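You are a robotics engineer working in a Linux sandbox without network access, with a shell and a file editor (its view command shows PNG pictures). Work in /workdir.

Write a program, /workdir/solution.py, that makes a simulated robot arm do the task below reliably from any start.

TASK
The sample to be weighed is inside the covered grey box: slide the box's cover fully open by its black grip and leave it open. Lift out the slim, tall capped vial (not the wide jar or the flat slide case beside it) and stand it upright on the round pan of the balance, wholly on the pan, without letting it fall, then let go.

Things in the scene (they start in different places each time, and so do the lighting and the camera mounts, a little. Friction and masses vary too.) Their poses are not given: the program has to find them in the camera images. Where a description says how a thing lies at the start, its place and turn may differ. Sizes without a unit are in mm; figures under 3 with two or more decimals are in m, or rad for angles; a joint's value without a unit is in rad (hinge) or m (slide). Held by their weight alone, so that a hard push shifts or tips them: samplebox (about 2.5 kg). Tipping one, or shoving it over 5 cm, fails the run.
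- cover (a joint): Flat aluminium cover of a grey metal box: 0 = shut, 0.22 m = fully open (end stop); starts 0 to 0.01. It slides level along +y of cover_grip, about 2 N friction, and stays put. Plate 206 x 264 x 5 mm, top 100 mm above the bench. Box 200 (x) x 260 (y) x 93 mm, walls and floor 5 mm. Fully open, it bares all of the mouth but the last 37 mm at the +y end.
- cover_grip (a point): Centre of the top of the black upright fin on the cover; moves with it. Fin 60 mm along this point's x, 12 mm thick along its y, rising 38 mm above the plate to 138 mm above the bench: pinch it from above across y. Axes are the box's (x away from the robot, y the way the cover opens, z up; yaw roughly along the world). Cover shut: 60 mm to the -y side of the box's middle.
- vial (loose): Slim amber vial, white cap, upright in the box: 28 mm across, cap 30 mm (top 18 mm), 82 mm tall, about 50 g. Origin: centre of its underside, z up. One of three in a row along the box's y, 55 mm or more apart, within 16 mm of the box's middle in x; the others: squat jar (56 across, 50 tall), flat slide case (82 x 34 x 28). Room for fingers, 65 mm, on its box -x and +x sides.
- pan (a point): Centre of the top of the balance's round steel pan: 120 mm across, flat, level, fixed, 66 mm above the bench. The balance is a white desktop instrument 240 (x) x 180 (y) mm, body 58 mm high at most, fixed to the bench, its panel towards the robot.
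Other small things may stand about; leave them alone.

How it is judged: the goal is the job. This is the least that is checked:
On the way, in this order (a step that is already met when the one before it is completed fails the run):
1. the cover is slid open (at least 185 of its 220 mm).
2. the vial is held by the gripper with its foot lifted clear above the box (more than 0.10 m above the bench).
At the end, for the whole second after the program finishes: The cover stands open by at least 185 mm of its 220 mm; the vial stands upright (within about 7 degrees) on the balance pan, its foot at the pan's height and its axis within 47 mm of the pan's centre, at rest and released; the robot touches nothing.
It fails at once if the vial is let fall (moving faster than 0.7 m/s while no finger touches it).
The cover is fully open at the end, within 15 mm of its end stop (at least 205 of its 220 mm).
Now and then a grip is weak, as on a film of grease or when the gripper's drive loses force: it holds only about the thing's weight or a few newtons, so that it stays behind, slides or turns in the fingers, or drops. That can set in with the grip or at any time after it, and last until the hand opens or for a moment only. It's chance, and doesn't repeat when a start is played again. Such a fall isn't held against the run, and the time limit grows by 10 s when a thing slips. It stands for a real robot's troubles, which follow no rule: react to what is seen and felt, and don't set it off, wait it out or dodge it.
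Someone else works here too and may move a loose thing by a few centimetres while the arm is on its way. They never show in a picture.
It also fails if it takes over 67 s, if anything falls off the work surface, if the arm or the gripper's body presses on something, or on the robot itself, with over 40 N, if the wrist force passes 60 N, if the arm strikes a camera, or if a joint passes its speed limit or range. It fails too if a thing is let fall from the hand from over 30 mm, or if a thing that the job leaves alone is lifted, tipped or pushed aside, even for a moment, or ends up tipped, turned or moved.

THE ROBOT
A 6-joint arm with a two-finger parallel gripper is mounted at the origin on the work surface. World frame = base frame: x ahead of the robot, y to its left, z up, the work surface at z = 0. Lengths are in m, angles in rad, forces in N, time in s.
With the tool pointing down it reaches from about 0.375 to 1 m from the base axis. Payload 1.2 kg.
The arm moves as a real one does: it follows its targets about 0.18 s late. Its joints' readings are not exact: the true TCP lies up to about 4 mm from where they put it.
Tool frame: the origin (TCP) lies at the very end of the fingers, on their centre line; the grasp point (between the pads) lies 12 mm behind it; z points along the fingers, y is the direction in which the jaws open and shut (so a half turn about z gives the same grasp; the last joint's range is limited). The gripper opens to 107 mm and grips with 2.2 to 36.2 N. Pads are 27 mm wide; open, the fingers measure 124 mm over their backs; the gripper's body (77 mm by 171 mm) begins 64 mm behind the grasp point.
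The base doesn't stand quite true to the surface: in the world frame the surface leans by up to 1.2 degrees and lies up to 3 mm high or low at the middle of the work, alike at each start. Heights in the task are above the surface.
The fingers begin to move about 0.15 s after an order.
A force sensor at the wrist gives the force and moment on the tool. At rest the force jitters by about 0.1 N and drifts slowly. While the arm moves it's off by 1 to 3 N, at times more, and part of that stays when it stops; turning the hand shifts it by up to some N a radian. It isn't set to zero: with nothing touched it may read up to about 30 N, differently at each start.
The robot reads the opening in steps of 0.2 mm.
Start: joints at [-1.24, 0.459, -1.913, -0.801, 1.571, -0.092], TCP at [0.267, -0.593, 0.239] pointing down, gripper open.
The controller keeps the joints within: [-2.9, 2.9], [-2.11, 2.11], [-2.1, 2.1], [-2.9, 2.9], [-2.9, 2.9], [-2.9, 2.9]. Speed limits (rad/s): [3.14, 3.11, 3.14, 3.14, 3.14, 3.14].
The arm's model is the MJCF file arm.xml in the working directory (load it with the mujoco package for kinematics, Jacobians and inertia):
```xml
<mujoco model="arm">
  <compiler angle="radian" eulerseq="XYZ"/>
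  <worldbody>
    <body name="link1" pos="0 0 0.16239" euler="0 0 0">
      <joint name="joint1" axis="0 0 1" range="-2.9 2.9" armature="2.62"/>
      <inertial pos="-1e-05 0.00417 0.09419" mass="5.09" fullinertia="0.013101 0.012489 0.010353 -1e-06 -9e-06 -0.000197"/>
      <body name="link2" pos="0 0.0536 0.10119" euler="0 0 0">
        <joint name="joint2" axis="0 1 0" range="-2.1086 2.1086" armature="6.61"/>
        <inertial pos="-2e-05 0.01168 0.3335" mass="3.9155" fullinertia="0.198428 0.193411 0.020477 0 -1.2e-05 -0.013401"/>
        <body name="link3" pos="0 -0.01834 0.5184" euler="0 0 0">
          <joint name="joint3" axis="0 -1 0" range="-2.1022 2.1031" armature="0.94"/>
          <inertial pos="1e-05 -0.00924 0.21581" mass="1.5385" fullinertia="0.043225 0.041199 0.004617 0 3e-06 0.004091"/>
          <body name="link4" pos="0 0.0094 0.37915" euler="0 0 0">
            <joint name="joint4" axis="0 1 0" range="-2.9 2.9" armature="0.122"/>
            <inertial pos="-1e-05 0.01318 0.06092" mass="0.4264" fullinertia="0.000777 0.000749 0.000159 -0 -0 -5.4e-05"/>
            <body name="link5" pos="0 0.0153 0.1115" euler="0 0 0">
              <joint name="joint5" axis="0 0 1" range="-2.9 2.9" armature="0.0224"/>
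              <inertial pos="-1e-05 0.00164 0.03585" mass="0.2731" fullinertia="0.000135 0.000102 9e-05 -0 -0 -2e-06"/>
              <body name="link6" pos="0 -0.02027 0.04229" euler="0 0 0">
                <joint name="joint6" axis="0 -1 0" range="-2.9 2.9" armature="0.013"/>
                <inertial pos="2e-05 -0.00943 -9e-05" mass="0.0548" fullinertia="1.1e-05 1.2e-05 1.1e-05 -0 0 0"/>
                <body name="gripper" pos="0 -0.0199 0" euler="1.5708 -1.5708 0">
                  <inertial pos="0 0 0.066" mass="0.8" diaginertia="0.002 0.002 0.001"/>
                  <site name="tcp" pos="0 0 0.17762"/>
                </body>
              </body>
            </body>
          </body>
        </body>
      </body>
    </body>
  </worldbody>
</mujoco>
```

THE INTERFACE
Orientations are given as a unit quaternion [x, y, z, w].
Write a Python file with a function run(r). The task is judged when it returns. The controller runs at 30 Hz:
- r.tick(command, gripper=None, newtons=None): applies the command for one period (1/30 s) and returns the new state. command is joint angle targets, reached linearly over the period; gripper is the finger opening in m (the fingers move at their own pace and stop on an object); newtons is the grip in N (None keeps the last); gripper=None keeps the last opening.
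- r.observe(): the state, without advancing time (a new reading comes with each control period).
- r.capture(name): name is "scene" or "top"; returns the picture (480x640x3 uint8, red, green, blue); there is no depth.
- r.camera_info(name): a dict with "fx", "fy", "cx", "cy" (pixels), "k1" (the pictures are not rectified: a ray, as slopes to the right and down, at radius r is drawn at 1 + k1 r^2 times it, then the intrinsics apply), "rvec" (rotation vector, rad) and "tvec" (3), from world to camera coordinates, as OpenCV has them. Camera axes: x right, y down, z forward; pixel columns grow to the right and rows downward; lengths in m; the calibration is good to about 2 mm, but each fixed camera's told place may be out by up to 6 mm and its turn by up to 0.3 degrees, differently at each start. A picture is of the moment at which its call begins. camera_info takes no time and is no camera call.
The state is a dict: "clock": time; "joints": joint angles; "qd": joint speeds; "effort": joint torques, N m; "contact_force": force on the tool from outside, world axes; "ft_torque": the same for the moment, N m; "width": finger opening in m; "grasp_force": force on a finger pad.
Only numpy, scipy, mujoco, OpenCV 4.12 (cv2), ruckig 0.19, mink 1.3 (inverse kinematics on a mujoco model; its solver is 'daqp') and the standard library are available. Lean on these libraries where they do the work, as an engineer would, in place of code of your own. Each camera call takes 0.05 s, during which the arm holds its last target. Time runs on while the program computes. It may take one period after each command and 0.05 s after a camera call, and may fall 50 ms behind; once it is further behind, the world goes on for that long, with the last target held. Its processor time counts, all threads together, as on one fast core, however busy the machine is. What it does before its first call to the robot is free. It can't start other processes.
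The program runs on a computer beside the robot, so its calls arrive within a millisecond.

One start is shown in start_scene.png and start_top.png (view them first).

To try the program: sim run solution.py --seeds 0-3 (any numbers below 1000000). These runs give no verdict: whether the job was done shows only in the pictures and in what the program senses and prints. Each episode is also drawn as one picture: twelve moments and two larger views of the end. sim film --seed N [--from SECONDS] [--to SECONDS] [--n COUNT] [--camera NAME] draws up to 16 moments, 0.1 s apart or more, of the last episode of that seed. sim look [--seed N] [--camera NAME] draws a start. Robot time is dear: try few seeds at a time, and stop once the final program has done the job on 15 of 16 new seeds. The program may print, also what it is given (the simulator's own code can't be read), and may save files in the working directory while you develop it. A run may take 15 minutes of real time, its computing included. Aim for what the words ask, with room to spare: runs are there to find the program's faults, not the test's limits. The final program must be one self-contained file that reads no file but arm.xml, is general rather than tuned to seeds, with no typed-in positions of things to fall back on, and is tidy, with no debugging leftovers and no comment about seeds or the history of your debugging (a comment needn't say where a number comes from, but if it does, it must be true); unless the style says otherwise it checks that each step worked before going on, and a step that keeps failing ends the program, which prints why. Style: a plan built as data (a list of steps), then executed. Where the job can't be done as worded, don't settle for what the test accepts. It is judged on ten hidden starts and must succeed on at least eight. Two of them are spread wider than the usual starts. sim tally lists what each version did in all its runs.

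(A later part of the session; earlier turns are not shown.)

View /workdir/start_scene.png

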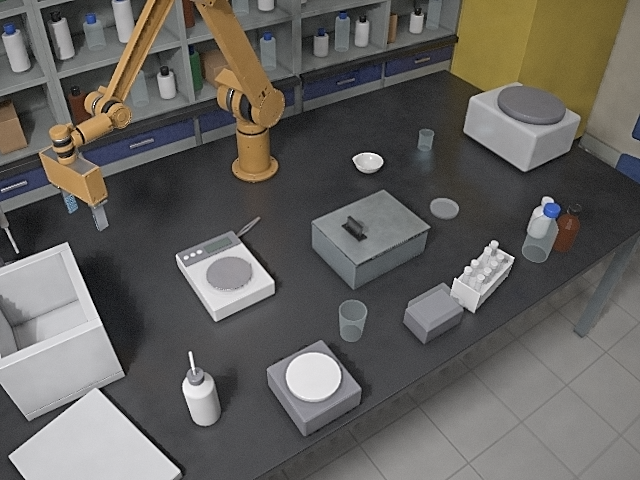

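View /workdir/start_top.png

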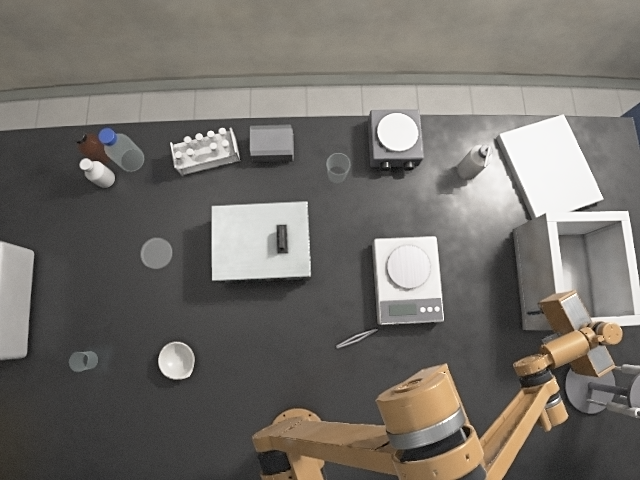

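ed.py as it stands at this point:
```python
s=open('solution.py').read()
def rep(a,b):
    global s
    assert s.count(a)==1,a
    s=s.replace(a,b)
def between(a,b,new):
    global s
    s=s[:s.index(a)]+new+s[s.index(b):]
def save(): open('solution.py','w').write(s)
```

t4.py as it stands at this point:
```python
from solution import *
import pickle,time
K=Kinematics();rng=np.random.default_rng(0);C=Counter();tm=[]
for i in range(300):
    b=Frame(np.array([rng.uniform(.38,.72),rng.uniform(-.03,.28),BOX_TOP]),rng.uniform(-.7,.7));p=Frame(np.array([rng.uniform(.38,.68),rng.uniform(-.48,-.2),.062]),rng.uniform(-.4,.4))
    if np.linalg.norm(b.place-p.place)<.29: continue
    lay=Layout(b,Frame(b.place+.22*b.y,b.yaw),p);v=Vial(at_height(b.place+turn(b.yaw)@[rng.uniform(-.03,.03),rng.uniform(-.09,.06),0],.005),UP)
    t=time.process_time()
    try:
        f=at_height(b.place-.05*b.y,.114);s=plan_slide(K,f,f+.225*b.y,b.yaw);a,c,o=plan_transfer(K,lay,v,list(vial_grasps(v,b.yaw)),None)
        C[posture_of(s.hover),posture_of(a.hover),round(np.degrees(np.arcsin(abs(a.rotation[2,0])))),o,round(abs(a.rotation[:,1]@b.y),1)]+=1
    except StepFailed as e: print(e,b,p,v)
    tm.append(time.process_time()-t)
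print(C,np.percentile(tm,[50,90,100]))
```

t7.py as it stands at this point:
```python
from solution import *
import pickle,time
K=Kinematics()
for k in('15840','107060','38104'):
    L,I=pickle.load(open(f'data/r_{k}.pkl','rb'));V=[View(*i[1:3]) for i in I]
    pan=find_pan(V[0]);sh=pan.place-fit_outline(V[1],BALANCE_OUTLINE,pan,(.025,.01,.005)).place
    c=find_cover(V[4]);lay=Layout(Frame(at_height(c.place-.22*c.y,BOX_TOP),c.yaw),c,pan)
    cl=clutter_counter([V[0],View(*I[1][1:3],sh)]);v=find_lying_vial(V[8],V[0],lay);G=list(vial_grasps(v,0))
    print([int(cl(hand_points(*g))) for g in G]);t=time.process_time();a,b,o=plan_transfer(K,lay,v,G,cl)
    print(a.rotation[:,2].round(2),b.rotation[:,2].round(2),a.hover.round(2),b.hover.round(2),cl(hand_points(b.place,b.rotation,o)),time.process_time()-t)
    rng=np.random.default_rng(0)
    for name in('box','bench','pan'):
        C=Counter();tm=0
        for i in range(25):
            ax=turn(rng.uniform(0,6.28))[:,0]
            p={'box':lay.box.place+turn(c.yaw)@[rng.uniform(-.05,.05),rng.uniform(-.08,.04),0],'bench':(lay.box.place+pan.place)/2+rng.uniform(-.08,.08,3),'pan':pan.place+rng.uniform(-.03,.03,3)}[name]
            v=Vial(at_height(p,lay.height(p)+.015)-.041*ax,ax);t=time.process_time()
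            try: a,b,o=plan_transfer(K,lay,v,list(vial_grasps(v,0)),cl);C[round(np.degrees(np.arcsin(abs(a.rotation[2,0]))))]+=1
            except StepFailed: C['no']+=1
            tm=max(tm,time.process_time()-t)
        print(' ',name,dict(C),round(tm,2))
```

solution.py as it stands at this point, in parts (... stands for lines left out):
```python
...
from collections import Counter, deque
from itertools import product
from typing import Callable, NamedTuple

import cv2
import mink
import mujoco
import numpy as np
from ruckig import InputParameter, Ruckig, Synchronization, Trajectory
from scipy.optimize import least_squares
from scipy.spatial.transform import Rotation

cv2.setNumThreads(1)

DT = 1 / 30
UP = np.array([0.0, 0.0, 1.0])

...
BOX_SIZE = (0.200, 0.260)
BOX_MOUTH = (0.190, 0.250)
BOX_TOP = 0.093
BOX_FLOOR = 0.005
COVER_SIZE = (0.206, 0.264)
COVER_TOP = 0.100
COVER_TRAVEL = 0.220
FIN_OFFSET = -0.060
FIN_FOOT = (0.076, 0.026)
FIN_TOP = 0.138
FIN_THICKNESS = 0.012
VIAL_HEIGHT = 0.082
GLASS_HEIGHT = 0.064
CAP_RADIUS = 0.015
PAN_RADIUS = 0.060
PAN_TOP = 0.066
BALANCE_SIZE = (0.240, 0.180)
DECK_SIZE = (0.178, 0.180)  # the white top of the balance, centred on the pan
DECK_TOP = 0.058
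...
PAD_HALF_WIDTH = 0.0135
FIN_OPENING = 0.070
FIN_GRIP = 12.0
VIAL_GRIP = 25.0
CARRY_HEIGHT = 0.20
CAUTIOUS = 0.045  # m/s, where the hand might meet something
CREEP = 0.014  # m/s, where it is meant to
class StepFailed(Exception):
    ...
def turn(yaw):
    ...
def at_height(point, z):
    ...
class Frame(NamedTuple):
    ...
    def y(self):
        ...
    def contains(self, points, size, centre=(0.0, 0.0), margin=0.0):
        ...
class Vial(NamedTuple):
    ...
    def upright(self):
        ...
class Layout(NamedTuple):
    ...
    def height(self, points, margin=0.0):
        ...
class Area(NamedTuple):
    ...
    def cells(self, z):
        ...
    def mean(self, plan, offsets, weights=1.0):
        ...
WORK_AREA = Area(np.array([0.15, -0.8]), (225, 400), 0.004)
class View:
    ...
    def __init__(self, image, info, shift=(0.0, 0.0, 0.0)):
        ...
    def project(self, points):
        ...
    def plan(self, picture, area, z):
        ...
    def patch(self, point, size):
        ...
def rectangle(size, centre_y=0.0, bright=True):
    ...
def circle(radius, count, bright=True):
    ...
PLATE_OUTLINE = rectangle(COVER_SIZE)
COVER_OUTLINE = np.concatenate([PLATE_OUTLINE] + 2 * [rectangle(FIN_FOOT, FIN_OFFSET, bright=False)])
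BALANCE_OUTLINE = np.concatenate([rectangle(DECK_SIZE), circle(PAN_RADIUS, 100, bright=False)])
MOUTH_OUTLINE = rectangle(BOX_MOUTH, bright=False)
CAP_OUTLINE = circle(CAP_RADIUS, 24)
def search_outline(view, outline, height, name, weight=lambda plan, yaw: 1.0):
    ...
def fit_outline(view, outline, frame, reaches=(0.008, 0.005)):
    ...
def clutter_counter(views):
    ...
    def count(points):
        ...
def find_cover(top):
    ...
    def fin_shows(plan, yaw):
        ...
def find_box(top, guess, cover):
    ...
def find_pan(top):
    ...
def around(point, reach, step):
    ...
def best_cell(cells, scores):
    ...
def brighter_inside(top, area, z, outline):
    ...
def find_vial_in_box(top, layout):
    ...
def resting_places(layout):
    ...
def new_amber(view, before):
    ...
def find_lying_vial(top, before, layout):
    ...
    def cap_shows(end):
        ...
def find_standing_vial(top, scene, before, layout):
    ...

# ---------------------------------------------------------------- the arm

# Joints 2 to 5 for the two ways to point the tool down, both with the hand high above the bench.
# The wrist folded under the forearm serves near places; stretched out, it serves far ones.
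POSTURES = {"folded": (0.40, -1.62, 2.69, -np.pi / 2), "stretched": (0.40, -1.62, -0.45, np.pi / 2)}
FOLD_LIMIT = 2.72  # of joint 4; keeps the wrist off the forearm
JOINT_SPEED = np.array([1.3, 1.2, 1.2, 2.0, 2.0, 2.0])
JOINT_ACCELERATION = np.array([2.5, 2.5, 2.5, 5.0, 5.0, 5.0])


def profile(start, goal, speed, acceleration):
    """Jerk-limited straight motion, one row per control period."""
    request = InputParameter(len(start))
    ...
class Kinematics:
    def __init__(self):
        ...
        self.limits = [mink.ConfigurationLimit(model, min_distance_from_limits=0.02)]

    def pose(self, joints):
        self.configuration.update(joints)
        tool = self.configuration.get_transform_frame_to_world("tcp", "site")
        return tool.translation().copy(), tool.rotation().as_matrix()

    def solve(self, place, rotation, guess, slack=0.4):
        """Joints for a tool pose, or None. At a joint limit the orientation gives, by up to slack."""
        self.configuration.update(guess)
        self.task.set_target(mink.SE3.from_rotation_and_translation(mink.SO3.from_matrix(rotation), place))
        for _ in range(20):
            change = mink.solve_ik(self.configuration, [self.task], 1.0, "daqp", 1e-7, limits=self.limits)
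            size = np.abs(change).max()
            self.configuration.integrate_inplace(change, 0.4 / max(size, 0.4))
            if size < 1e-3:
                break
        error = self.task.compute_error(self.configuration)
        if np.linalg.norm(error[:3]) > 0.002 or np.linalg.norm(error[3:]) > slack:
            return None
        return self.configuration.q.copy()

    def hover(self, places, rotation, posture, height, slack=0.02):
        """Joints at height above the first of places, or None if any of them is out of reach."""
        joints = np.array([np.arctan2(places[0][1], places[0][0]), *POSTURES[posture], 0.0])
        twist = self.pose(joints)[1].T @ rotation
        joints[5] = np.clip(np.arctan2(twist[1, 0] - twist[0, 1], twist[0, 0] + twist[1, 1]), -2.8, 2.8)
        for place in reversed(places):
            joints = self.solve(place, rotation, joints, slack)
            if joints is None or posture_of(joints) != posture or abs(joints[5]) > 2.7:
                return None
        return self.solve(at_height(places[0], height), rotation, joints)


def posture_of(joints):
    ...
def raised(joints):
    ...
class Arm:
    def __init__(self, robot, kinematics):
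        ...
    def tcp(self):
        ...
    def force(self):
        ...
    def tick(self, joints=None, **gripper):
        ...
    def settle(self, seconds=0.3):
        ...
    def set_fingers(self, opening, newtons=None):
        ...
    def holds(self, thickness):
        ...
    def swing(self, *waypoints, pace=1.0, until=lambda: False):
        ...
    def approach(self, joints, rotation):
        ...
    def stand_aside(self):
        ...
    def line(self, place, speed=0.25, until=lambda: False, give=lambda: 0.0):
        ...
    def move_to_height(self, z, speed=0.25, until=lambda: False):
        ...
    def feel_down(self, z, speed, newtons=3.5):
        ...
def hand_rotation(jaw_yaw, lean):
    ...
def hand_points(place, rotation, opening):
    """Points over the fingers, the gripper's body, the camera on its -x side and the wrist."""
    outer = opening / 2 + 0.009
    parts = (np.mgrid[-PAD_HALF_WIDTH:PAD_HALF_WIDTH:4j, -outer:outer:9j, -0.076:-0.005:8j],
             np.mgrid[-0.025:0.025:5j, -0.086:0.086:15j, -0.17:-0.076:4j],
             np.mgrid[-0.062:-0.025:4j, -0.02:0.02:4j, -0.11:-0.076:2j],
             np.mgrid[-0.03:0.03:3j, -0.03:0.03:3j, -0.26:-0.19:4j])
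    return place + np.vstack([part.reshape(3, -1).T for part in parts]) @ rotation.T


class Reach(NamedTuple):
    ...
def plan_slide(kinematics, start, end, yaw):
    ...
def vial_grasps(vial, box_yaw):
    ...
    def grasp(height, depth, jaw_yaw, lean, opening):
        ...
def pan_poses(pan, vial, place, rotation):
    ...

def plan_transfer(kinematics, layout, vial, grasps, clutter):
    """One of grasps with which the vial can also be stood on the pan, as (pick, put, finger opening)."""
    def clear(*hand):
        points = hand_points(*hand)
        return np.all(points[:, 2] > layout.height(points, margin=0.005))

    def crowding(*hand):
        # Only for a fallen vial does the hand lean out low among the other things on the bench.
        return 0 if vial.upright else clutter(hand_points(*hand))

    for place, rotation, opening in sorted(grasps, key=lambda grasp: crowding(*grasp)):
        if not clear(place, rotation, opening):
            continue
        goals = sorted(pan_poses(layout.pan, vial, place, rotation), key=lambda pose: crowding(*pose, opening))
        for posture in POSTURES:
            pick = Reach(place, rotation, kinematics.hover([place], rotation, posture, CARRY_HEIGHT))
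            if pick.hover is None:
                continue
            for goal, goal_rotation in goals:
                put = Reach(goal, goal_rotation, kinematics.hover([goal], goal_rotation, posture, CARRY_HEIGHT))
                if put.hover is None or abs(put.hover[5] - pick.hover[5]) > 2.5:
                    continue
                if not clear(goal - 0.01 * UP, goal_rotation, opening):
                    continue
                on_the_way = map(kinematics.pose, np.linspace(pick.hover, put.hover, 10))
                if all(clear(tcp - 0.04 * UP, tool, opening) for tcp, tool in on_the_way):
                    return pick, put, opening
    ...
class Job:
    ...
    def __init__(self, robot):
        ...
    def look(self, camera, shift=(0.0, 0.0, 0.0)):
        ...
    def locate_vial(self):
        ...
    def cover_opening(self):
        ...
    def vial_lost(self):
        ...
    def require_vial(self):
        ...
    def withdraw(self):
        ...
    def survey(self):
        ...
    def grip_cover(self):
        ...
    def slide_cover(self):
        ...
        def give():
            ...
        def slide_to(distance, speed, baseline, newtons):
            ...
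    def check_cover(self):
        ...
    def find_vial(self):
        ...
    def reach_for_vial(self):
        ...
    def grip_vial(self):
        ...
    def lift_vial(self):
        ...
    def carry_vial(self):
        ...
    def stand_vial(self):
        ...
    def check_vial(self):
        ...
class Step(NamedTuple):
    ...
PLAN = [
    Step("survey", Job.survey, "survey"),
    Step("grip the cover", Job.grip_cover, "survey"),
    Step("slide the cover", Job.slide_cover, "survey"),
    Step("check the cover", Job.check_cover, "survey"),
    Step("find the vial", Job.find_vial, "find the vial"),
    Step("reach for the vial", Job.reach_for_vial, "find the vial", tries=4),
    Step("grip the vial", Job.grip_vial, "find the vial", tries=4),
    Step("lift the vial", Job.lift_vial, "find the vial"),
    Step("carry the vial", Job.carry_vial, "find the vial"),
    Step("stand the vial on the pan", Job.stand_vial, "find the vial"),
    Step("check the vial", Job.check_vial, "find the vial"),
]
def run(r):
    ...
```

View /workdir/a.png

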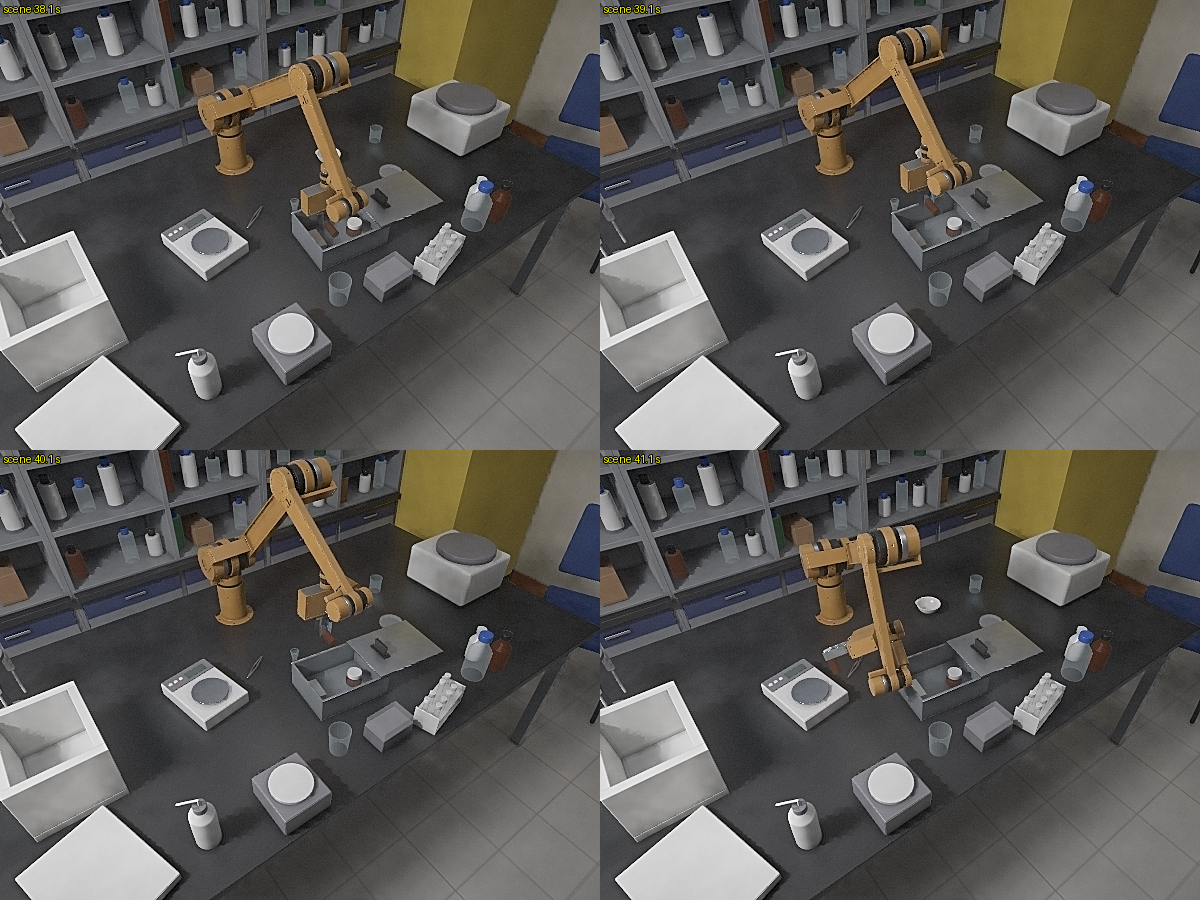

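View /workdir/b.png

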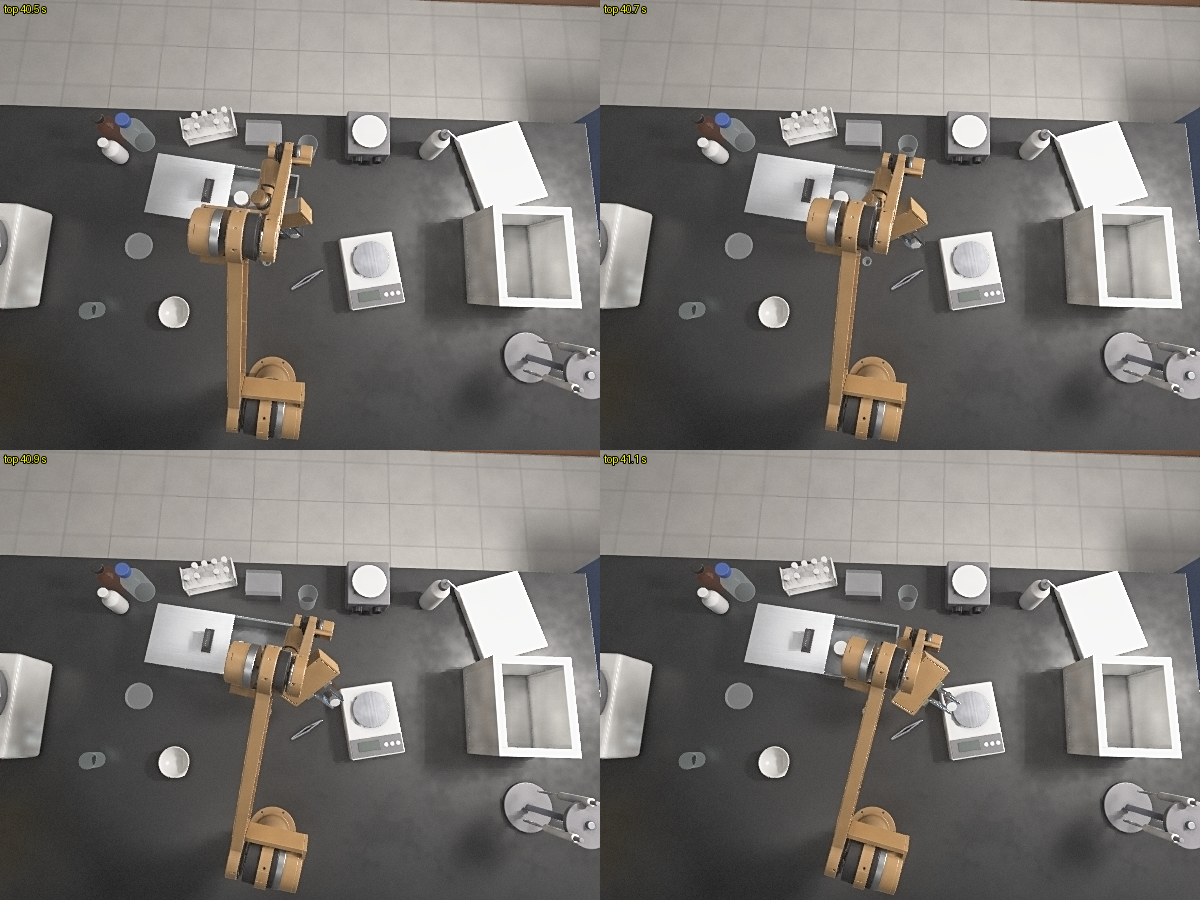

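```bash
cd /workdir; python - <<'E'
from ed import *
rep('''JOINT_SPEED = np''','''LOWEST_WRIST = 0.19  # height of joint 4; keeps the wrist above the things on the bench
GRIPPER_BODY = np.mgrid[-0.025:0.025:5j, -0.086:0.086:15j, -0.17:-0.076:4j]
JOINT_SPEED = np''')
rep("             np.mgrid[-0.025:0.025:5j, -0.086:0.086:15j, -0.17:-0.076:4j],\n","             GRIPPER_BODY,\n")
rep('''    def solve(self''','''    def safe(self, joints):
        """Whether the wrist is high enough and the gripper's body clear of the forearm."""
        place, rotation = self.pose(joints)
        elbow, wrist = (self.configuration.data.body(name).xpos for name in ("link3", "link4"))
        body = place + GRIPPER_BODY.reshape(3, -1).T @ rotation.T
        gaps = np.linalg.norm(np.cross(body - wrist, elbow - wrist), axis=1) / np.linalg.norm(elbow - wrist)
        return wrist[2] > LOWEST_WRIST and gaps.min() > 0.055

    def solve(self''')
rep("or abs(joints[5]) > 2.7:","or abs(joints[5]) > 2.7 or not self.safe(joints):")
rep('''                on_the_way = map(kinematics.pose, np.linspace(pick.hover, put.hover, 10))
                if all(clear(tcp - 0.04 * UP, tool, opening) for tcp, tool in on_the_way):
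''','''                if all(passable(joints, opening) for joints in np.linspace(pick.hover, put.hover, 10)):
''')
rep('''    def crowding(''','''    def passable(joints, opening):
        tcp, tool = kinematics.pose(joints)
        return kinematics.safe(joints) and clear(tcp - 0.06 * UP, tool, opening)

    def crowding(''')
save()
E
python t4.py | cut -c1-900; python t7.py | grep '^ '; (cat solution.py rec.py; echo "DROP=('lift the vial',17)") > drop.py; sim run drop.py --seeds 10; cat solution.py | sed -n '/^# -* the steps/,$p'; awk 'length>120' solution.py; python -m pyflakes solution.py
```

```text
the cover's grip is out of reach Frame(place=array([0.68491242, 0.15082921, 0.093     ]), yaw=-0.643694490733559) Frame(place=array([ 0.59344605, -0.32067276,  0.062     ]), yaw=0.26076577773631937) Vial(foot=array([0.70565281, 0.17525672, 0.005     ]), axis=array([0., 0., 1.]))
the cover's grip is out of reach Frame(place=array([0.66950521, 0.24560435, 0.093     ]), yaw=-0.5942733502144633) Frame(place=array([ 0.38281711, -0.39802917,  0.062     ]), yaw=-0.07940418579074854) Vial(foot=array([0.64849853, 0.16410478, 0.005     ]), axis=array([0., 0., 1.]))
the cover's grip is out of reach Frame(place=array([0.61145868, 0.2079613 , 0.093     ]), yaw=-0.5886278145807715) Frame(place=array([ 0.41176667, -0.24050168,  0.062     ]), yaw=-0.1145297976310925) Vial(foot=array([0.60683398, 0.19364508, 0.005     ]), axis=array([0., 0., 1.]))
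the cover's grip is out of reach Frame(place=array([0.57130496, 0.23560836, 0.093     ]), yaw=-0.5907254709796019) Frame(place=array([ 0.49499582, -0.43383816,  0.062     ]), yaw=-0.09599368269339481) Vial(foot=array([0.56606541, 0.28025741, 0.005     ]), axis=array([0., 0., 1.]))
the cover's grip is out of reach Frame(place=array([0.67665157, 0.2676768 , 0.093     ]), yaw=-0.6521849914500438) Frame(place=array([ 0.41997841, -0.24682691,  0.062     ]), yaw=0.14950914159169337) Vial(foot=array([0.71386809, 0.26879509, 0.005     ]), axis=array([0., 0., 1.]))
there is no clear way to take the vial from where it is to the pan Frame(place=array([0.70946246, 0.24063228, 0.093     ]), yaw=0.5238629864473467) Frame(place=array([ 0.52315168, -0.47010142,  0.062     ]), yaw=0.19437080661851092) Vial(foot=array([0.69713986, 0.29676564, 0.005     ]), axis=array([0., 0., 1.]))
there is no clear way to take the vial from where it is to the pan Frame(place=array([0.70968876, 0.0523244 , 0.093     ]), yaw=0.22469454117814758) Frame(place=array([ 0.60793374, -0.4389273 ,  0.062     ]), yaw=0.29627503721689497) Vial(foot=array([0.69808674, 0.10449521, 0.005     ]), axis=array([0., 0., 1.]))
the cover's grip is out of reach Frame(place=array([0.62825849, 0.14324496, 0.093     ]), yaw=-0.665423896388685) Frame(place=array([ 0.48461869, -0.47758186,  0.062     ]), yaw=-0.1527591334504435) Vial(foot=array([0.60468806, 0.11635256, 0.005     ]), axis=array([0., 0., 1.]))
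the cover's grip is out of reach Frame(place=array([0.69208808, 0.05664824, 0.093     ]), yaw=-0.5909580584613534) Frame(place=array([ 0.56739374, -0.22905379,  0.062     ]), yaw=-0.1068674365533796) Vial(foot=array([0.65622908, 0.01971999, 0.005     ]), axis=array([0., 0., 1.]))
the cover's grip is out of reach Frame(place=array([0.67252282, 0.12539553, 0.093     ]), yaw=-0.5753836621415055) Frame(place=array([ 0.59858364, -0.35565231,  0.062     ]), yaw=-0.33385147982239016) Vial(foot=array([0.65913688, 0.1064598 , 0.005     ]), axis=array([0., 0., 1.]))
the cover's grip is out of reach Frame(place=array([0.68357588, 0.14074399, 0.093     ]), yaw=-0.5753253975697874) Frame(place=array([ 0.64260094, -0.39283392,  0.062     ]), yaw=-0.262743300024199) Vial(foot=array([0.70774261, 0.16225341, 0.005     ]), axis=array([0., 0., 1.]))
the cover's grip is out of reach Frame(place=array([0.66818768, 0.14943055, 0.093     ]), yaw=-0.5166704313841494) Frame(place=array([ 0.51003941, -0.46164752,  0.062     ]), yaw=0.3734096740631412) Vial(foot=array([0.67071551, 0.19600766, 0.005     ]), axis=array([0., 0., 1.]))
Counter({('folded', 'folded', 0, 0.075, np.float64(0.0)): 135, ('folded', 'folded', 8, 0.075, np.float64(0.0)): 65, ('folded', 'folded', 16, 0.075, np.float64(0.0)): 43, ('folded', 'folded', 26, 0.075, np.float64(0.0)): 16, ('folded', 'folded', 16, 0.075, np.float64(0.7)): 3, ('folded', 'folded', 8, 0.075, np.float64(0.7)): 3, ('stretched', 'folded', 8, 0.075, np.float64(0.0)): 2, ('folded', 'folded', 26, 0.05, np.float64(0.7)): 2, ('folded', 'folded', 8, 0.05, np.float64(0.7)): 1, ('stretched', 'folded', 16, 0.075, np.float64(0.0)): 1, ('folded', 'folded', 16, 0.05, np.float64(0.7)): 1}) [0.03474245 0.18534394 0.36492873]
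seed 10: ran (33.27 s, 2.31 s of it while the program computed)
  peaks (forces smoothed over 0.04 s; joint_speed as a share of its limit): {'wrist_N': 8.51, 'joint_speed': 0.64}
  printed:
    The cover is open by 218 mm.
     shift [0.7 5.6 1.4] scene [-10.  -1.   0.] boxmoved [-0.1  0.8  0. ] -0.003
     vial [0.607 0.055 0.005] [0. 0. 1.] inbox [ 0.013 -0.013] pan [ 0.4  -0.31  0.06] lean [0. 0.] folded 0.075
    Step 'lift the vial' failed at 26.2 s: the vial slipped out of the fingers.
    Step 'find the vial' failed at 29.4 s: there is no clear way to take the vial from where it is to the pan.
    Step 'find the vial' failed at 30.3 s: there is no clear way to take the vial from where it is to the pan.
    Step 'find the vial' failed at 31.1 s: there is no clear way to take the vial from where it is to the pan.
    Giving up: 'find the vial' has failed 3 times.
     log 91794 survey@0.0 grip_cover@0.0 [True 21.4] slide_cover@9.2 check_cover@18.2 find_vial@18.2 reach_for_vial@18.2 ncc1.00 grip_vial@22.1 lift_vial@25.0 find_vial@29.4 find_vial@30.3 find_vial@31.1
seed 10 drawn, picture: /workdir/pics/film_36_10.png
1 run
# ---------------------------------------------------------------- the steps

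class Job:
    """The steps, and what they have learnt so far."""

    def __init__(self, robot):
        self.kinematics = Kinematics()
        self.robot = robot
        self.arm = Arm(robot, self.kinematics)
        self.first_top, self.first_scene = self.look("top"), self.look("scene")
        self.layout = None
        self.scene_shift = np.zeros(3)  # brings the scene camera into line with the top camera
        self.hand_shift = np.zeros(3)  # from where the top camera sees a thing to where the hand finds it
        self.opening = FIN_OPENING
        self.carrying = False
        self.blocked = []  # tool rotations with which the hand met something above the vial
        self.rest_force = self.fin_at_stop = None
        self.vial = self.vial_look = self.pick = self.put = None

    def look(self, camera, shift=(0.0, 0.0, 0.0)):
        return View(self.robot.capture(camera), self.robot.camera_info(camera), shift)

    def locate_vial(self):
        top, scene = self.look("top"), self.look("scene", self.scene_shift)
        vial = None
        if self.vial is not None:  # once the hand has gone for it, it may be anywhere
            vial = (find_lying_vial(top, self.first_top, self.layout)
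                    or find_standing_vial(top, scene, self.first_scene, self.layout))
        vial = vial or find_vial_in_box(top, self.layout)
        if vial is None:
            raise StepFailed("the vial is not to be seen")
        return vial, top, scene

    def cover_opening(self):
        box, cover, _ = self.layout
        return (cover.place - box.place) @ cover.y

    def vial_lost(self):
        return self.arm.state["width"] < 0.022

    def require_vial(self):
        if self.vial_lost():
            self.carrying = False
            raise StepFailed("the vial slipped out of the fingers")

    def withdraw(self):
        """Let go, rise and stand aside."""
        self.arm.set_fingers(self.opening)
        if self.arm.tcp[2] < CARRY_HEIGHT - 0.02:
            self.arm.move_to_height(CARRY_HEIGHT - 0.02)
        self.arm.stand_aside()

    def survey(self):
        top, scene = self.look("top"), self.look("scene")
        cover, pan = find_cover(top), find_pan(top)
        box = self.layout.box if self.layout else Frame(at_height(cover.place - 0.005 * cover.y, BOX_TOP), cover.yaw)
        self.layout = Layout(box, cover, pan)
        self.scene_shift = pan.place - fit_outline(scene, BALANCE_OUTLINE, pan, (0.025, 0.01, 0.005)).place

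    def grip_cover(self):
        arm, cover = self.arm, self.layout.cover
        # Aimed a little to the opening side, the closing jaws never press the cover against its shut stop.
        fin = cover.place + (FIN_OFFSET + 0.007) * cover.y + 0.014 * UP
        reach = plan_slide(self.kinematics, fin, fin + (COVER_TRAVEL + 0.01 - self.cover_opening()) * cover.y, cover.yaw)
        self.opening = FIN_OPENING
        arm.tick(gripper=self.opening)
        arm.approach(reach.hover, reach.rotation)
        arm.move_to_height(FIN_TOP + 0.012)
        if arm.feel_down(COVER_TOP + 0.015, CAUTIOUS, 6.0):
            raise StepFailed("the fingers met something above the cover")
        if not arm.feel_down(COVER_TOP - 0.02, CREEP):
            raise StepFailed("the fingers did not find the cover's plate")
        touch = arm.tcp[2]
        self.hand_shift[2] = touch - PAD_HALF_WIDTH * abs(reach.rotation[2, 0]) - COVER_TOP
        arm.move_to_height(touch + 0.012)
        self.rest_force = arm.settle(0.4)
        arm.set_fingers(0.0, FIN_GRIP)
        if not arm.holds(FIN_THICKNESS):
            raise StepFailed("the fingers did not close on the cover's grip")

    def slide_cover(self):
        arm, along = self.arm, self.layout.cover.y
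        start, travel = arm.tcp, COVER_TRAVEL - self.cover_opening()

        def give():
            # Yield across the slide and bear down lightly, so the box is neither lifted nor dragged.
            force = arm.force - self.rest_force - 3.0 * UP
            return 0.0007 * (force - (force @ along) * along)

        def slide_to(distance, speed, baseline, newtons):
            here = self.kinematics.pose(arm.target)[0]
            goal = here + max(distance - (here - start) @ along, 0.0) * along
            return arm.line(goal, speed, lambda: (baseline - arm.force) @ along > newtons, give)

        if not slide_to(travel - 0.03, 0.09, self.rest_force, 10.0):
            slide_to(travel - 0.022, CREEP, self.rest_force, 10.0)
            slide_to(travel + 0.015, CREEP, np.mean(arm.forces, axis=0), 3.0)
        arm.settle(0.2)
        self.fin_at_stop = arm.tcp if arm.holds(FIN_THICKNESS) else None
        self.withdraw()

    def check_cover(self):
        top = self.look("top")
        cover = find_cover(top)
        self.layout = self.layout._replace(box=find_box(top, self.layout.box, cover), cover=cover)
        if self.cover_opening() < COVER_TRAVEL - 0.009:
            raise StepFailed(f"the cover is open by only {1000 * self.cover_opening():.0f} mm")
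        if self.fin_at_stop is not None:
            self.hand_shift[:2] = ((self.fin_at_stop - cover.place) @ cover.y - FIN_OFFSET) * cover.y[:2]
        print(f"The cover is open by {1000 * self.cover_opening():.0f} mm.")

    def find_vial(self):
        vial, top, scene = self.locate_vial()
        confirmed = self.vial is not None and np.linalg.norm(vial.foot - self.vial.foot) < 0.003
        self.vial = vial
        self.vial_look = scene if vial.upright and not confirmed else None
        if not confirmed:
            self.blocked = []
        grasps = [grasp for grasp in vial_grasps(vial, self.layout.box.yaw)
                  if not any(np.allclose(grasp[1], rotation, atol=0.1) for rotation in self.blocked)]
        clutter = clutter_counter([top, scene])
        self.pick, self.put, self.opening = plan_transfer(self.kinematics, self.layout, vial, grasps, clutter)

    def reach_for_vial(self):
        self.arm.tick(gripper=self.opening)
        self.arm.approach(self.pick.hover, self.pick.rotation)
        self.arm.line(self.pick.place + self.hand_shift + 0.10 * UP)
        if self.vial_look is not None:
            self.arm.settle(0.1)
            cap = self.vial.foot + (GLASS_HEIGHT + 0.01) * UP
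            now, before = self.look("scene", self.scene_shift).patch(cap, 17), self.vial_look.patch(cap, 15)
            if cv2.matchTemplate(now, before, cv2.TM_CCOEFF_NORMED).max() < 0.75:
                raise StepFailed("the vial no longer shows where it was")

    def grip_vial(self):
        arm, z = self.arm, self.pick.place[2] + self.hand_shift[2]
        arm.move_to_height(z + 0.042)
        if arm.feel_down(z if self.vial.upright else z + 0.006, CAUTIOUS, 5.0):
            self.blocked.append(self.pick.rotation)
            raise StepFailed("the hand met something on the way down to the vial")
        if not self.vial.upright:
            arm.feel_down(z - 0.03, CREEP)
            arm.move_to_height(arm.tcp[2] + 0.001)
        arm.settle(0.1)
        arm.set_fingers(0.0, VIAL_GRIP)
        if not arm.holds(2 * CAP_RADIUS):
            raise StepFailed("the fingers did not close on the vial")
        if arm.state["grasp_force"] < VIAL_GRIP / 3:
            raise StepFailed("the grip on the vial is weak")

    def lift_vial(self):
        self.carrying = True
        self.arm.move_to_height(CARRY_HEIGHT, 0.2, self.vial_lost)
        self.arm.settle(0.1)
        self.require_vial()

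    def carry_vial(self):
        self.arm.swing(self.put.hover, pace=0.6, until=self.vial_lost)
        self.require_vial()
        self.arm.rotation = self.put.rotation

    def stand_vial(self):
        arm, goal = self.arm, self.put.place + self.hand_shift
        arm.line(goal + 0.045 * UP, until=self.vial_lost)
        self.require_vial()
        if arm.feel_down(goal[2] + 0.014, CAUTIOUS, 5.0):  # it has slid down between the pads
            arm.move_to_height(arm.tcp[2] + 0.004)
        self.require_vial()
        touched = arm.feel_down(PAN_TOP - 0.01, CREEP, 3.0)
        self.require_vial()
        if not touched:
            raise StepFailed("the pan was not felt under the vial")
        self.carrying = False
        self.withdraw()

    def check_vial(self):
        vial = self.locate_vial()[0]
        off_centre = np.linalg.norm((vial.foot - self.layout.pan.place)[:2])
        if not vial.upright or off_centre > PAN_RADIUS - CAP_RADIUS - 0.01:
            raise StepFailed("the vial does not stand well within the pan")
        print(f"The vial stands on the pan, {1000 * off_centre:.0f} mm from its centre.")


class Step(NamedTuple):
    name: str
    action: Callable[[Job], None]
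    retry_from: str
    tries: int = 3


PLAN = [
    Step("survey", Job.survey, "survey"),
    Step("grip the cover", Job.grip_cover, "survey"),
    Step("slide the cover", Job.slide_cover, "survey"),
    Step("check the cover", Job.check_cover, "survey"),
    Step("find the vial", Job.find_vial, "find the vial"),
    Step("reach for the vial", Job.reach_for_vial, "find the vial", tries=4),
    Step("grip the vial", Job.grip_vial, "find the vial", tries=4),
    Step("lift the vial", Job.lift_vial, "find the vial"),
    Step("carry the vial", Job.carry_vial, "find the vial"),
    Step("stand the vial on the pan", Job.stand_vial, "find the vial"),
    Step("check the vial", Job.check_vial, "find the vial"),
]


def run(r):
    job, failures, index = Job(r), Counter(), 0
    while index < len(PLAN):
        step = PLAN[index]
        try:
            step.action(job)
            index += 1
        except StepFailed as reason:
            failures[step.name] += 1
            print(f"Step '{step.name}' failed at {job.arm.state['clock']:.1f} s: {reason}.")
            if job.carrying:
                print("Stopping with the vial in hand rather than let it fall.")
                return
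            job.withdraw()
            if failures[step.name] >= step.tries:
                print(f"Giving up: '{step.name}' has failed {step.tries} times.")
                return
            index = [other.name for other in PLAN].index(step.retry_from)
        reach = plan_slide(self.kinematics, fin, fin + (COVER_TRAVEL + 0.01 - self.cover_opening()) * cover.y, cover.yaw)
Traceback (most recent call last):
  File "/workdir/t7.py", line 9, in <module>
    print([int(cl(hand_points(*g))) for g in G]);t=time.process_time();a,b,o=plan_transfer(K,lay,v,G,cl)
                                                                             ~~~~~~~~~~~~~^^^^^^^^^^^^^^
  File "/workdir/solution.py", line 628, in plan_transfer
    raise StepFailed("there is no clear way to take the vial from where it is to the pan")
solution.StepFailed: there is no clear way to take the vial from where it is to the pan
```

```bash
cd /workdir; python - <<'E'
from ed import *
rep('''        gaps = np.linalg.norm(np.cross(body - wrist, elbow - wrist), axis=1) / np.linalg.norm(elbow - wrist)
        return wrist[2] > LOWEST_WRIST and gaps.min() > 0.055''','''        return wrist[2] > LOWEST_WRIST and cdist(body, np.linspace(elbow, wrist, 20)).min() > 0.055''')
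rep("from scipy.spatial.transform","from scipy.spatial.distance import cdist\nfrom scipy.spatial.transform")
rep('''        reach = plan_slide(self.kinematics, fin, fin + (COVER_TRAVEL + 0.01 - self.cover_opening()) * cover.y, cover.yaw)''','''        stop = fin + (COVER_TRAVEL + 0.01 - self.cover_opening()) * cover.y
        reach = plan_slide(self.kinematics, fin, stop, cover.yaw)''')
rep("the closing jaws never press the cover against its shut stop.","the closing jaws nudge the cover away from its shut stop.")
save()
E
python t4.py | cut -c1-900; python t7.py | grep '^ '; wc -l solution.py; grep -o '^\(def\|class\) [A-Za-z_]*' solution.py | sort | uniq -d; sed -n '100,375p' solution.py
```

```text
Counter({('folded', 'folded', 0, 0.075, np.float64(0.0)): 135, ('folded', 'folded', 8, 0.075, np.float64(0.0)): 48, ('folded', 'stretched', 0, 0.075, np.float64(0.0)): 41, ('folded', 'folded', 16, 0.075, np.float64(0.0)): 30, ('folded', 'folded', 26, 0.075, np.float64(0.0)): 8, ('stretched', 'stretched', 0, 0.075, np.float64(0.0)): 6, ('folded', 'stretched', 8, 0.075, np.float64(0.0)): 6, ('stretched', 'folded', 0, 0.075, np.float64(0.0)): 4, ('folded', 'stretched', 16, 0.075, np.float64(0.0)): 3, ('stretched', 'folded', 8, 0.075, np.float64(0.0)): 2, ('stretched', 'folded', 16, 0.075, np.float64(0.0)): 1}) [0.02229824 0.13076161 0.26285045]
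  box {'no': 12, 0: 11, 20: 2} 0.19
  bench {20: 6, 0: 13, 'no': 1, 48: 2, 35: 3} 0.14
  pan {0: 12, 35: 5, 20: 4, 48: 4} 0.16
  box {'no': 5, 0: 20} 0.16
  bench {35: 5, 0: 8, 20: 11, 48: 1} 0.12
  pan {0: 18, 35: 2, 20: 5} 0.21
  box {'no': 7, 0: 17, 20: 1} 0.17
  bench {35: 4, 0: 11, 20: 10} 0.13
  pan {0: 11, 20: 5, 35: 5, 48: 4} 0.12
854 solution.py
            FIN_TOP: self.cover.contains(points, FIN_FOOT, (0.0, FIN_OFFSET), margin),
            COVER_TOP: self.cover.contains(points, COVER_SIZE, margin=margin),
            BOX_FLOOR: self.box.contains(points, BOX_MOUTH, margin=-margin),
            BOX_TOP: self.box.contains(points, BOX_SIZE, margin=margin),
            PAN_TOP: np.linalg.norm((points - self.pan.place)[..., :2], axis=-1) < PAN_RADIUS + margin,
            DECK_TOP: self.pan.contains(points, BALANCE_SIZE, body_centre, margin),
        }
        return np.select(list(levels.values()), list(levels), 0.0)


# ---------------------------------------------------------------- vision

class Area(NamedTuple):
    """A grid of square cells over the bench."""
    corner: np.ndarray
    shape: tuple
    step: float

    def cells(self, z):
        x, y = np.indices(self.shape)
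        return at_height(self.corner, z) + self.step * np.dstack([x, y, np.zeros(self.shape)])

    def mean(self, plan, offsets, weights=1.0):
        """For every cell, the weighted mean of plan at the given offsets from it."""
        steps = np.rint(np.atleast_2d(offsets)[:, :2] / self.step).astype(int)
        half = np.abs(steps).max()
        kernel = np.zeros((2 * half + 1, 2 * half + 1), np.float32)
        np.add.at(kernel, tuple(steps.T + half), weights / len(steps))
        return cv2.filter2D(plan, -1, kernel, borderType=cv2.BORDER_CONSTANT)


WORK_AREA = Area(np.array([0.15, -0.8]), (225, 400), 0.004)


class View:
    """One picture with its camera's calibration; shift is added to the camera's told place."""

    def __init__(self, image, info, shift=(0.0, 0.0, 0.0)):
        self.image = image.astype(np.float32)
        self.grey = cv2.cvtColor(self.image, cv2.COLOR_RGB2GRAY)
        self.brightness = np.log(self.grey + 10)
        red, green, _ = cv2.split(self.image)
        self.amber = np.clip((red - green) / (0.2 * red + 4), 0, 1)
        self.K = np.array([[info["fx"], 0, info["cx"]], [0, info["fy"], info["cy"]], [0, 0, 1]])
        self.distortion = np.array([info["k1"], 0, 0, 0])
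        self.rvec = np.asarray(info["rvec"], float)
        self.R = cv2.Rodrigues(self.rvec)[0]
        self.tvec = np.asarray(info["tvec"], float) - self.R @ shift

    def project(self, points):
        pixels = cv2.projectPoints(points.reshape(-1, 3), self.rvec, self.tvec, self.K, self.distortion)[0]
        return pixels.reshape(points.shape[:-1] + (2,)).astype(np.float32)

    def plan(self, picture, area, z):
        """One of this view's pictures, resampled onto the cells of area at the level z."""
        origin = self.R @ at_height(area.corner, z) + self.tvec
        H = np.column_stack([self.R[:, 1] * area.step, self.R[:, 0] * area.step, origin])
        maps = cv2.initUndistortRectifyMap(self.K, self.distortion, np.linalg.inv(H), np.eye(3),
                                           area.shape[::-1], cv2.CV_32FC1)
        plan = cv2.remap(picture, *maps, cv2.INTER_LINEAR, borderMode=cv2.BORDER_REPLICATE)
        return cv2.GaussianBlur(plan, (0, 0), 1.0)

    def patch(self, point, size):
        return cv2.getRectSubPix(self.image, (size, size), self.project(point).tolist())


def rectangle(size, centre_y=0.0, bright=True):
    """An outline is an array of (point, normal); normals point to the brighter side."""
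    rows = []
    for axis, side in product((0, 1), (-1, 1)):
        reach = size[1 - axis] / 2 - 0.006
        for along in np.linspace(-reach, reach, int(reach / 0.002)):
            row = np.zeros((2, 3))
            row[0, axis], row[0, 1 - axis] = side * size[axis] / 2, along
            row[0, 1] += centre_y
            row[1, axis] = -side if bright else side
            rows.append(row)
    return np.array(rows)


def circle(radius, count, bright=True):
    angles = np.linspace(0, 2 * np.pi, count, endpoint=False)
    out = np.column_stack([np.cos(angles), np.sin(angles), np.zeros(count)])
    return np.stack([radius * out, -out if bright else out], axis=1)


PLATE_OUTLINE = rectangle(COVER_SIZE)
COVER_OUTLINE = np.concatenate([PLATE_OUTLINE] + 2 * [rectangle(FIN_FOOT, FIN_OFFSET, bright=False)])
BALANCE_OUTLINE = np.concatenate([rectangle(DECK_SIZE), circle(PAN_RADIUS, 100, bright=False)])
MOUTH_OUTLINE = rectangle(BOX_MOUTH, bright=False)
CAP_OUTLINE = circle(CAP_RADIUS, 24)


def search_outline(view, outline, height, name, weight=lambda plan, yaw: 1.0):
    """The frame in which an outline best matches the picture, anywhere in the work area."""
    plan = view.plan(view.brightness, WORK_AREA, height)
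    slope = np.dstack(np.gradient(plan))
    slope /= np.linalg.norm(slope, axis=2, keepdims=True) + 0.03
    best, best_score = None, 0.35
    for yaw in np.radians(np.arange(-66, 67, 3)):
        points, normals = (outline @ turn(yaw).T).transpose(1, 0, 2)
        scores = weight(plan, yaw) * sum(WORK_AREA.mean(slope[..., k], points, normals[:, k]) for k in (0, 1))
        _, score, _, (j, i) = cv2.minMaxLoc(scores)
        if score > best_score:
            best, best_score = Frame(WORK_AREA.cells(height)[i, j], yaw), score
    if best is None:
        raise StepFailed(f"the {name} is not to be seen")
    return best


def fit_outline(view, outline, frame, reaches=(0.008, 0.005)):
    """Snap an outline onto the picture's edges, looking as far as each of reaches in turn."""
    for reach in reaches:
        points, normals = (outline @ turn(frame.yaw).T).transpose(1, 0, 2)
        offsets = np.arange(-reach, reach, 0.0005)
        probes = (frame.place + points)[:, None] + offsets[None, :, None] * normals[:, None]
        profiles = cv2.remap(view.grey, view.project(probes), None, cv2.INTER_CUBIC)
        edges = offsets[np.gradient(cv2.GaussianBlur(profiles, (13, 1), 2.5), axis=1).argmax(axis=1)]
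        A = np.column_stack([normals[:, :2], np.cross(points, normals)[:, 2]])
        dx, dy, dyaw = least_squares(lambda d: A @ d - edges, np.zeros(3), loss="soft_l1", f_scale=0.0007).x
        frame = Frame(frame.place + (dx, dy, 0), frame.yaw + dyaw)
    return frame


def clutter_counter(views):
    """A function that counts the points that lie on or near something in every one of the views."""
    masks = []
    for view in views:
        slope = np.hypot(*np.gradient(cv2.GaussianBlur(view.brightness, (0, 0), 1.2)))
        things = cv2.morphologyEx(np.uint8(slope > 0.04), cv2.MORPH_CLOSE, np.ones((15, 15), np.uint8))
        masks.append(cv2.dilate(things, np.ones((5, 5), np.uint8)))

    def count(points):
        return np.all([cv2.remap(mask, view.project(points[None]), None, cv2.INTER_NEAREST)
                       for view, mask in zip(views, masks)], axis=0).sum()
    return count


def find_cover(top):
    """The cover: a plate with the black fin on it, which tells it from the open box of the same size."""
    fin, beside = (rectangle(size, FIN_OFFSET)[:, 0] for size in ((0.056, 0.012), (0.14, 0.11)))

    def fin_shows(plan, yaw):
        contrast = WORK_AREA.mean(plan, beside @ turn(yaw).T) - WORK_AREA.mean(plan, fin @ turn(yaw).T)
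        return np.clip(contrast / 0.6, 0, 1)

    return fit_outline(top, PLATE_OUTLINE, search_outline(top, COVER_OUTLINE, COVER_TOP, "cover", fin_shows))


def find_box(top, guess, cover):
    """The opened box: in line with its cover, as far along as the rim of its bared end shows."""
    bared = MOUTH_OUTLINE[MOUTH_OUTLINE[:, 0, 1] < 0.06]
    opening = (cover.place - fit_outline(top, bared, guess, (0.015, 0.006)).place) @ cover.y
    return Frame(at_height(cover.place - opening * cover.y, BOX_TOP), cover.yaw)


def find_pan(top):
    height = (DECK_TOP + PAN_TOP) / 2
    return fit_outline(top, BALANCE_OUTLINE, search_outline(top, BALANCE_OUTLINE, height, "balance"))


def around(point, reach, step):
    return Area(point[:2] - reach, (round(2 * reach / step),) * 2, step)


def best_cell(cells, scores):
    return cells.reshape(-1, 3)[scores.argmax()]


def brighter_inside(top, area, z, outline):
    """For every cell, how much of an outline placed there is brighter inside than out (at most 1)."""
    plan = top.plan(top.brightness, area, z)
    scores = np.zeros_like(plan)
    for point, inward in outline[..., :2]:
        inside, outside = (np.roll(plan, -np.rint((point + gap * inward) / area.step).astype(int), (0, 1))
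                           for gap in (0.004, -0.003))
        scores += np.clip((inside - outside) / 0.3, -1, 1) / len(outline)
    return scores


def find_vial_in_box(top, layout):
    """The vial upright in the open box, known by its cap.

    The cap is a bright disc of the right size. Unlike the end of the slide case, it has dark floor
    on both of its x sides.
    """
    area, z = around(layout.box.place, 0.18, 0.001), BOX_FLOOR + VIAL_HEIGHT
    across = CAP_OUTLINE[:, 1] @ turn(layout.box.yaw)[:, 0]
    arcs = CAP_OUTLINE, CAP_OUTLINE[across > 0.85], CAP_OUTLINE[across < -0.85]
    scores = np.min([brighter_inside(top, area, z, arc) for arc in arcs], axis=0)
    scores[layout.height(area.cells(z), margin=0.010) != BOX_FLOOR] = 0
    if scores.max() < 0.7:
        return None
    cap = fit_outline(top, CAP_OUTLINE, Frame(best_cell(area.cells(z), scores), 0.0), (0.006, 0.004))
    return Vial(at_height(cap.place, BOX_FLOOR), UP)


def resting_places(layout):
    """Each level on which the vial can come to rest, with the cells of WORK_AREA at that level."""
    cells = WORK_AREA.cells(0.0)
    in_front = (np.abs(np.arctan2(cells[..., 1], cells[..., 0])) < 0.95) & (np.linalg.norm(cells, axis=2) < 0.95)
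    heights = layout.height(cells)
    for level in (PAN_TOP, DECK_TOP, BOX_FLOOR, COVER_TOP, 0.0):
        yield level, (heights == level) & (in_front | (level > 0))


def new_amber(view, before):
    return np.clip(view.amber - cv2.blur(before.amber, (3, 3)), 0, 1)


def find_lying_vial(top, before, layout):
    """The vial on its side: from above, an amber bar with the white cap at one end."""
    amber = new_amber(top, before)
    bar = np.mgrid[-0.028:0.028:15j, -0.010:0.010:6j, 0:1].reshape(3, -1).T
    border = rectangle((0.076, 0.040))[:, 0]
    best, best_score = None, 0.56
    for level, allowed in resting_places(layout):
        z = level + CAP_RADIUS
        patches = cv2.GaussianBlur(top.plan(amber, WORK_AREA, z), (0, 0), 3) * allowed
        if patches.max() < 0.3:
            continue
        area = around(best_cell(WORK_AREA.cells(z), patches), 0.08, 0.002)
        plan = top.plan(amber, area, z)
        plan /= plan.max()
        for yaw in np.radians(np.arange(0, 180, 3)):
            scores = area.mean(plan, bar @ turn(yaw).T) - area.mean(plan, border @ turn(yaw).T)
            if scores.max() > best_score:
                best, best_score = (best_cell(area.cells(z), scores), turn(yaw)[:, 0]), scores.max()
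    if best is None:
        return None
    centre, along = best

    def cap_shows(end):
        # Mostly by contrast with what lies beside it, since either end may be in shadow.
        left, middle, right = (np.log(top.patch(centre + end * VIAL_HEIGHT / 2 + side * np.cross(UP, end), 3).mean())
                               for side in (-0.022, 0.0, 0.022))
        return 2.5 * middle - left - right

    axis = max((along, -along), key=cap_shows)
    return Vial(centre - axis * GLASS_HEIGHT / 2, axis)


def find_standing_vial(top, scene, before, layout):
    """The vial upright outside the box: an amber column from the side, with its cap seen from above."""
    amber = new_amber(scene, before)
    for level, allowed in resting_places(layout):
        if level in (BOX_FLOOR, COVER_TOP):
            continue
        low, high = (scene.plan(amber, WORK_AREA, level + rise) for rise in (0.010, 0.042))
        columns = cv2.GaussianBlur(np.minimum(low, high), (0, 0), 1.0) * allowed
        caps = brighter_inside(top, WORK_AREA, level + VIAL_HEIGHT, CAP_OUTLINE)
        # The cap stands out against the dark bench, but need not against the balance.
        scores = (columns + caps) * (columns > 0.35) * ((caps > 0.6) | (level > 0))
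        if scores.max() > 0:
            return Vial(best_cell(WORK_AREA.cells(level), scores), UP)
    return None


# ---------------------------------------------------------------- the arm

# Joints 2 to 5 for the two ways to point the tool down, both with the hand high above the bench.
# The wrist folded under the forearm serves near places; stretched out, it serves far ones.
POSTURES = {"folded": (0.40, -1.62, 2.69, -np.pi / 2), "stretched": (0.40, -1.62, -0.45, np.pi / 2)}
FOLD_LIMIT = 2.72  # of joint 4; keeps the wrist off the forearm
LOWEST_WRIST = 0.19  # height of joint 4; keeps the wrist above the things on the bench
GRIPPER_BODY = np.mgrid[-0.025:0.025:5j, -0.086:0.086:15j, -0.17:-0.076:4j]
JOINT_SPEED = np.array([1.3, 1.2, 1.2, 2.0, 2.0, 2.0])
JOINT_ACCELERATION = np.array([2.5, 2.5, 2.5, 5.0, 5.0, 5.0])


def profile(start, goal, speed, acceleration):
    """Jerk-limited straight motion, one row per control period."""
    request = InputParameter(len(start))
    request.current_position, request.target_position = list(start), list(goal)
    request.max_velocity, request.max_acceleration = list(speed), list(acceleration)
    request.max_jerk = [8 * a for a in acceleration]
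```

```bash
cd /workdir; sed -i 's/np.atleast_2d(offsets)/offsets/' solution.py; (cat solution.py rec.py; echo "DROP=('lift the vial',17)") > drop.py; sim run drop.py --seeds 10; sim run solution.py --seeds 1000-1007
```

```text
seed 10: ran (33.71 s, 2.71 s of it while the program computed)
  peaks (forces smoothed over 0.04 s; joint_speed as a share of its limit): {'wrist_N': 8.5, 'joint_speed': 0.64}
  printed:
    The cover is open by 219 mm.
     shift [0.7 5.6 1.4] scene [-10.  -1.   0.] boxmoved [-0.3  0.9  0. ] -0.004
     vial [0.607 0.055 0.005] [0. 0. 1.] inbox [ 0.013 -0.013] pan [ 0.4  -0.31  0.06] lean [0. 0.] folded 0.075
    Step 'lift the vial' failed at 26.7 s: the vial slipped out of the fingers.
    Step 'find the vial' failed at 29.9 s: there is no clear way to take the vial from where it is to the pan.
    Step 'find the vial' failed at 30.7 s: there is no clear way to take the vial from where it is to the pan.
    Step 'find the vial' failed at 31.6 s: there is no clear way to take the vial from where it is to the pan.
    Giving up: 'find the vial' has failed 3 times.
     log 91794 survey@0.0 grip_cover@0.0 [True 21.4] slide_cover@9.6 check_cover@18.6 find_vial@18.6 reach_for_vial@18.6 ncc1.00 grip_vial@22.6 lift_vial@25.5 find_vial@29.9 find_vial@30.7 find_vial@31.6
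seed 10 drawn, picture: /workdir/pics/film_37_10.png
1 run
seed 1000: ran (35.94 s, 2.11 s of it while the program computed)
  peaks (forces smoothed over 0.04 s; joint_speed as a share of its limit): {'wrist_N': 9.06, 'joint_speed': 0.64}
  printed:
    The cover is open by 220 mm.
    The vial stands on the pan, 2 mm from its centre.
seed 1001: ran (36.86 s, 2.79 s of it while the program computed)
  peaks (forces smoothed over 0.04 s; joint_speed as a share of its limit): {'wrist_N': 9.61, 'joint_speed': 0.64}
  printed:
    The cover is open by 219 mm.
    The vial stands on the pan, 6 mm from its centre.
seed 1002: ran (35.5 s, 1.83 s of it while the program computed)
  peaks (forces smoothed over 0.04 s; joint_speed as a share of its limit): {'wrist_N': 8.5, 'joint_speed': 0.64}
  printed:
    The cover is open by 220 mm.
    The vial stands on the pan, 5 mm from its centre.
seed 1003: ran (35.21 s, 2.41 s of it while the program computed)
  peaks (forces smoothed over 0.04 s; joint_speed as a share of its limit): {'wrist_N': 12.2, 'joint_speed': 0.64}
  printed:
    The cover is open by 220 mm.
    The vial stands on the pan, 6 mm from its centre.
seed 1004: ran (35.98 s, 1.72 s of it while the program computed)
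  peaks (forces smoothed over 0.04 s; joint_speed as a share of its limit): {'wrist_N': 9.09, 'joint_speed': 0.64}
  printed:
    The cover is open by 217 mm.
    The vial stands on the pan, 7 mm from its centre.
seed 1005: ran (34.93 s, 2.0 s of it while the program computed)
  peaks (forces smoothed over 0.04 s; joint_speed as a share of its limit): {'wrist_N': 12.16, 'joint_speed': 0.64}
  printed:
    The cover is open by 219 mm.
    The vial stands on the pan, 15 mm from its centre.
seed 1006: ran (35.7 s, 1.93 s of it while the program computed)
  peaks (forces smoothed over 0.04 s; joint_speed as a share of its limit): {'wrist_N': 9.59, 'joint_speed': 0.64}
  printed:
    The cover is open by 221 mm.
    The vial stands on the pan, 3 mm from its centre.
seed 1007: ran (36.28 s, 1.97 s of it while the program computed)
  peaks (forces smoothed over 0.04 s; joint_speed as a share of its limit): {'wrist_N': 11.17, 'joint_speed': 0.64}
  printed:
    The cover is open by 219 mm.
    The vial stands on the pan, 4 mm from its centre.
seed 1000 drawn, picture: /workdir/pics/film_45_1000.png
seed 1001 drawn, picture: /workdir/pics/film_45_1001.png
seed 1002 drawn, picture: /workdir/pics/film_45_1002.png
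seed 1003 drawn, picture: /workdir/pics/film_45_1003.png
seed 1004 drawn, picture: /workdir/pics/film_45_1004.png
seed 1005 drawn, picture: /workdir/pics/film_45_1005.png
seed 1006 drawn, picture: /workdir/pics/film_45_1006.png
seed 1007 drawn, picture: /workdir/pics/film_45_1007.png
8 run
```

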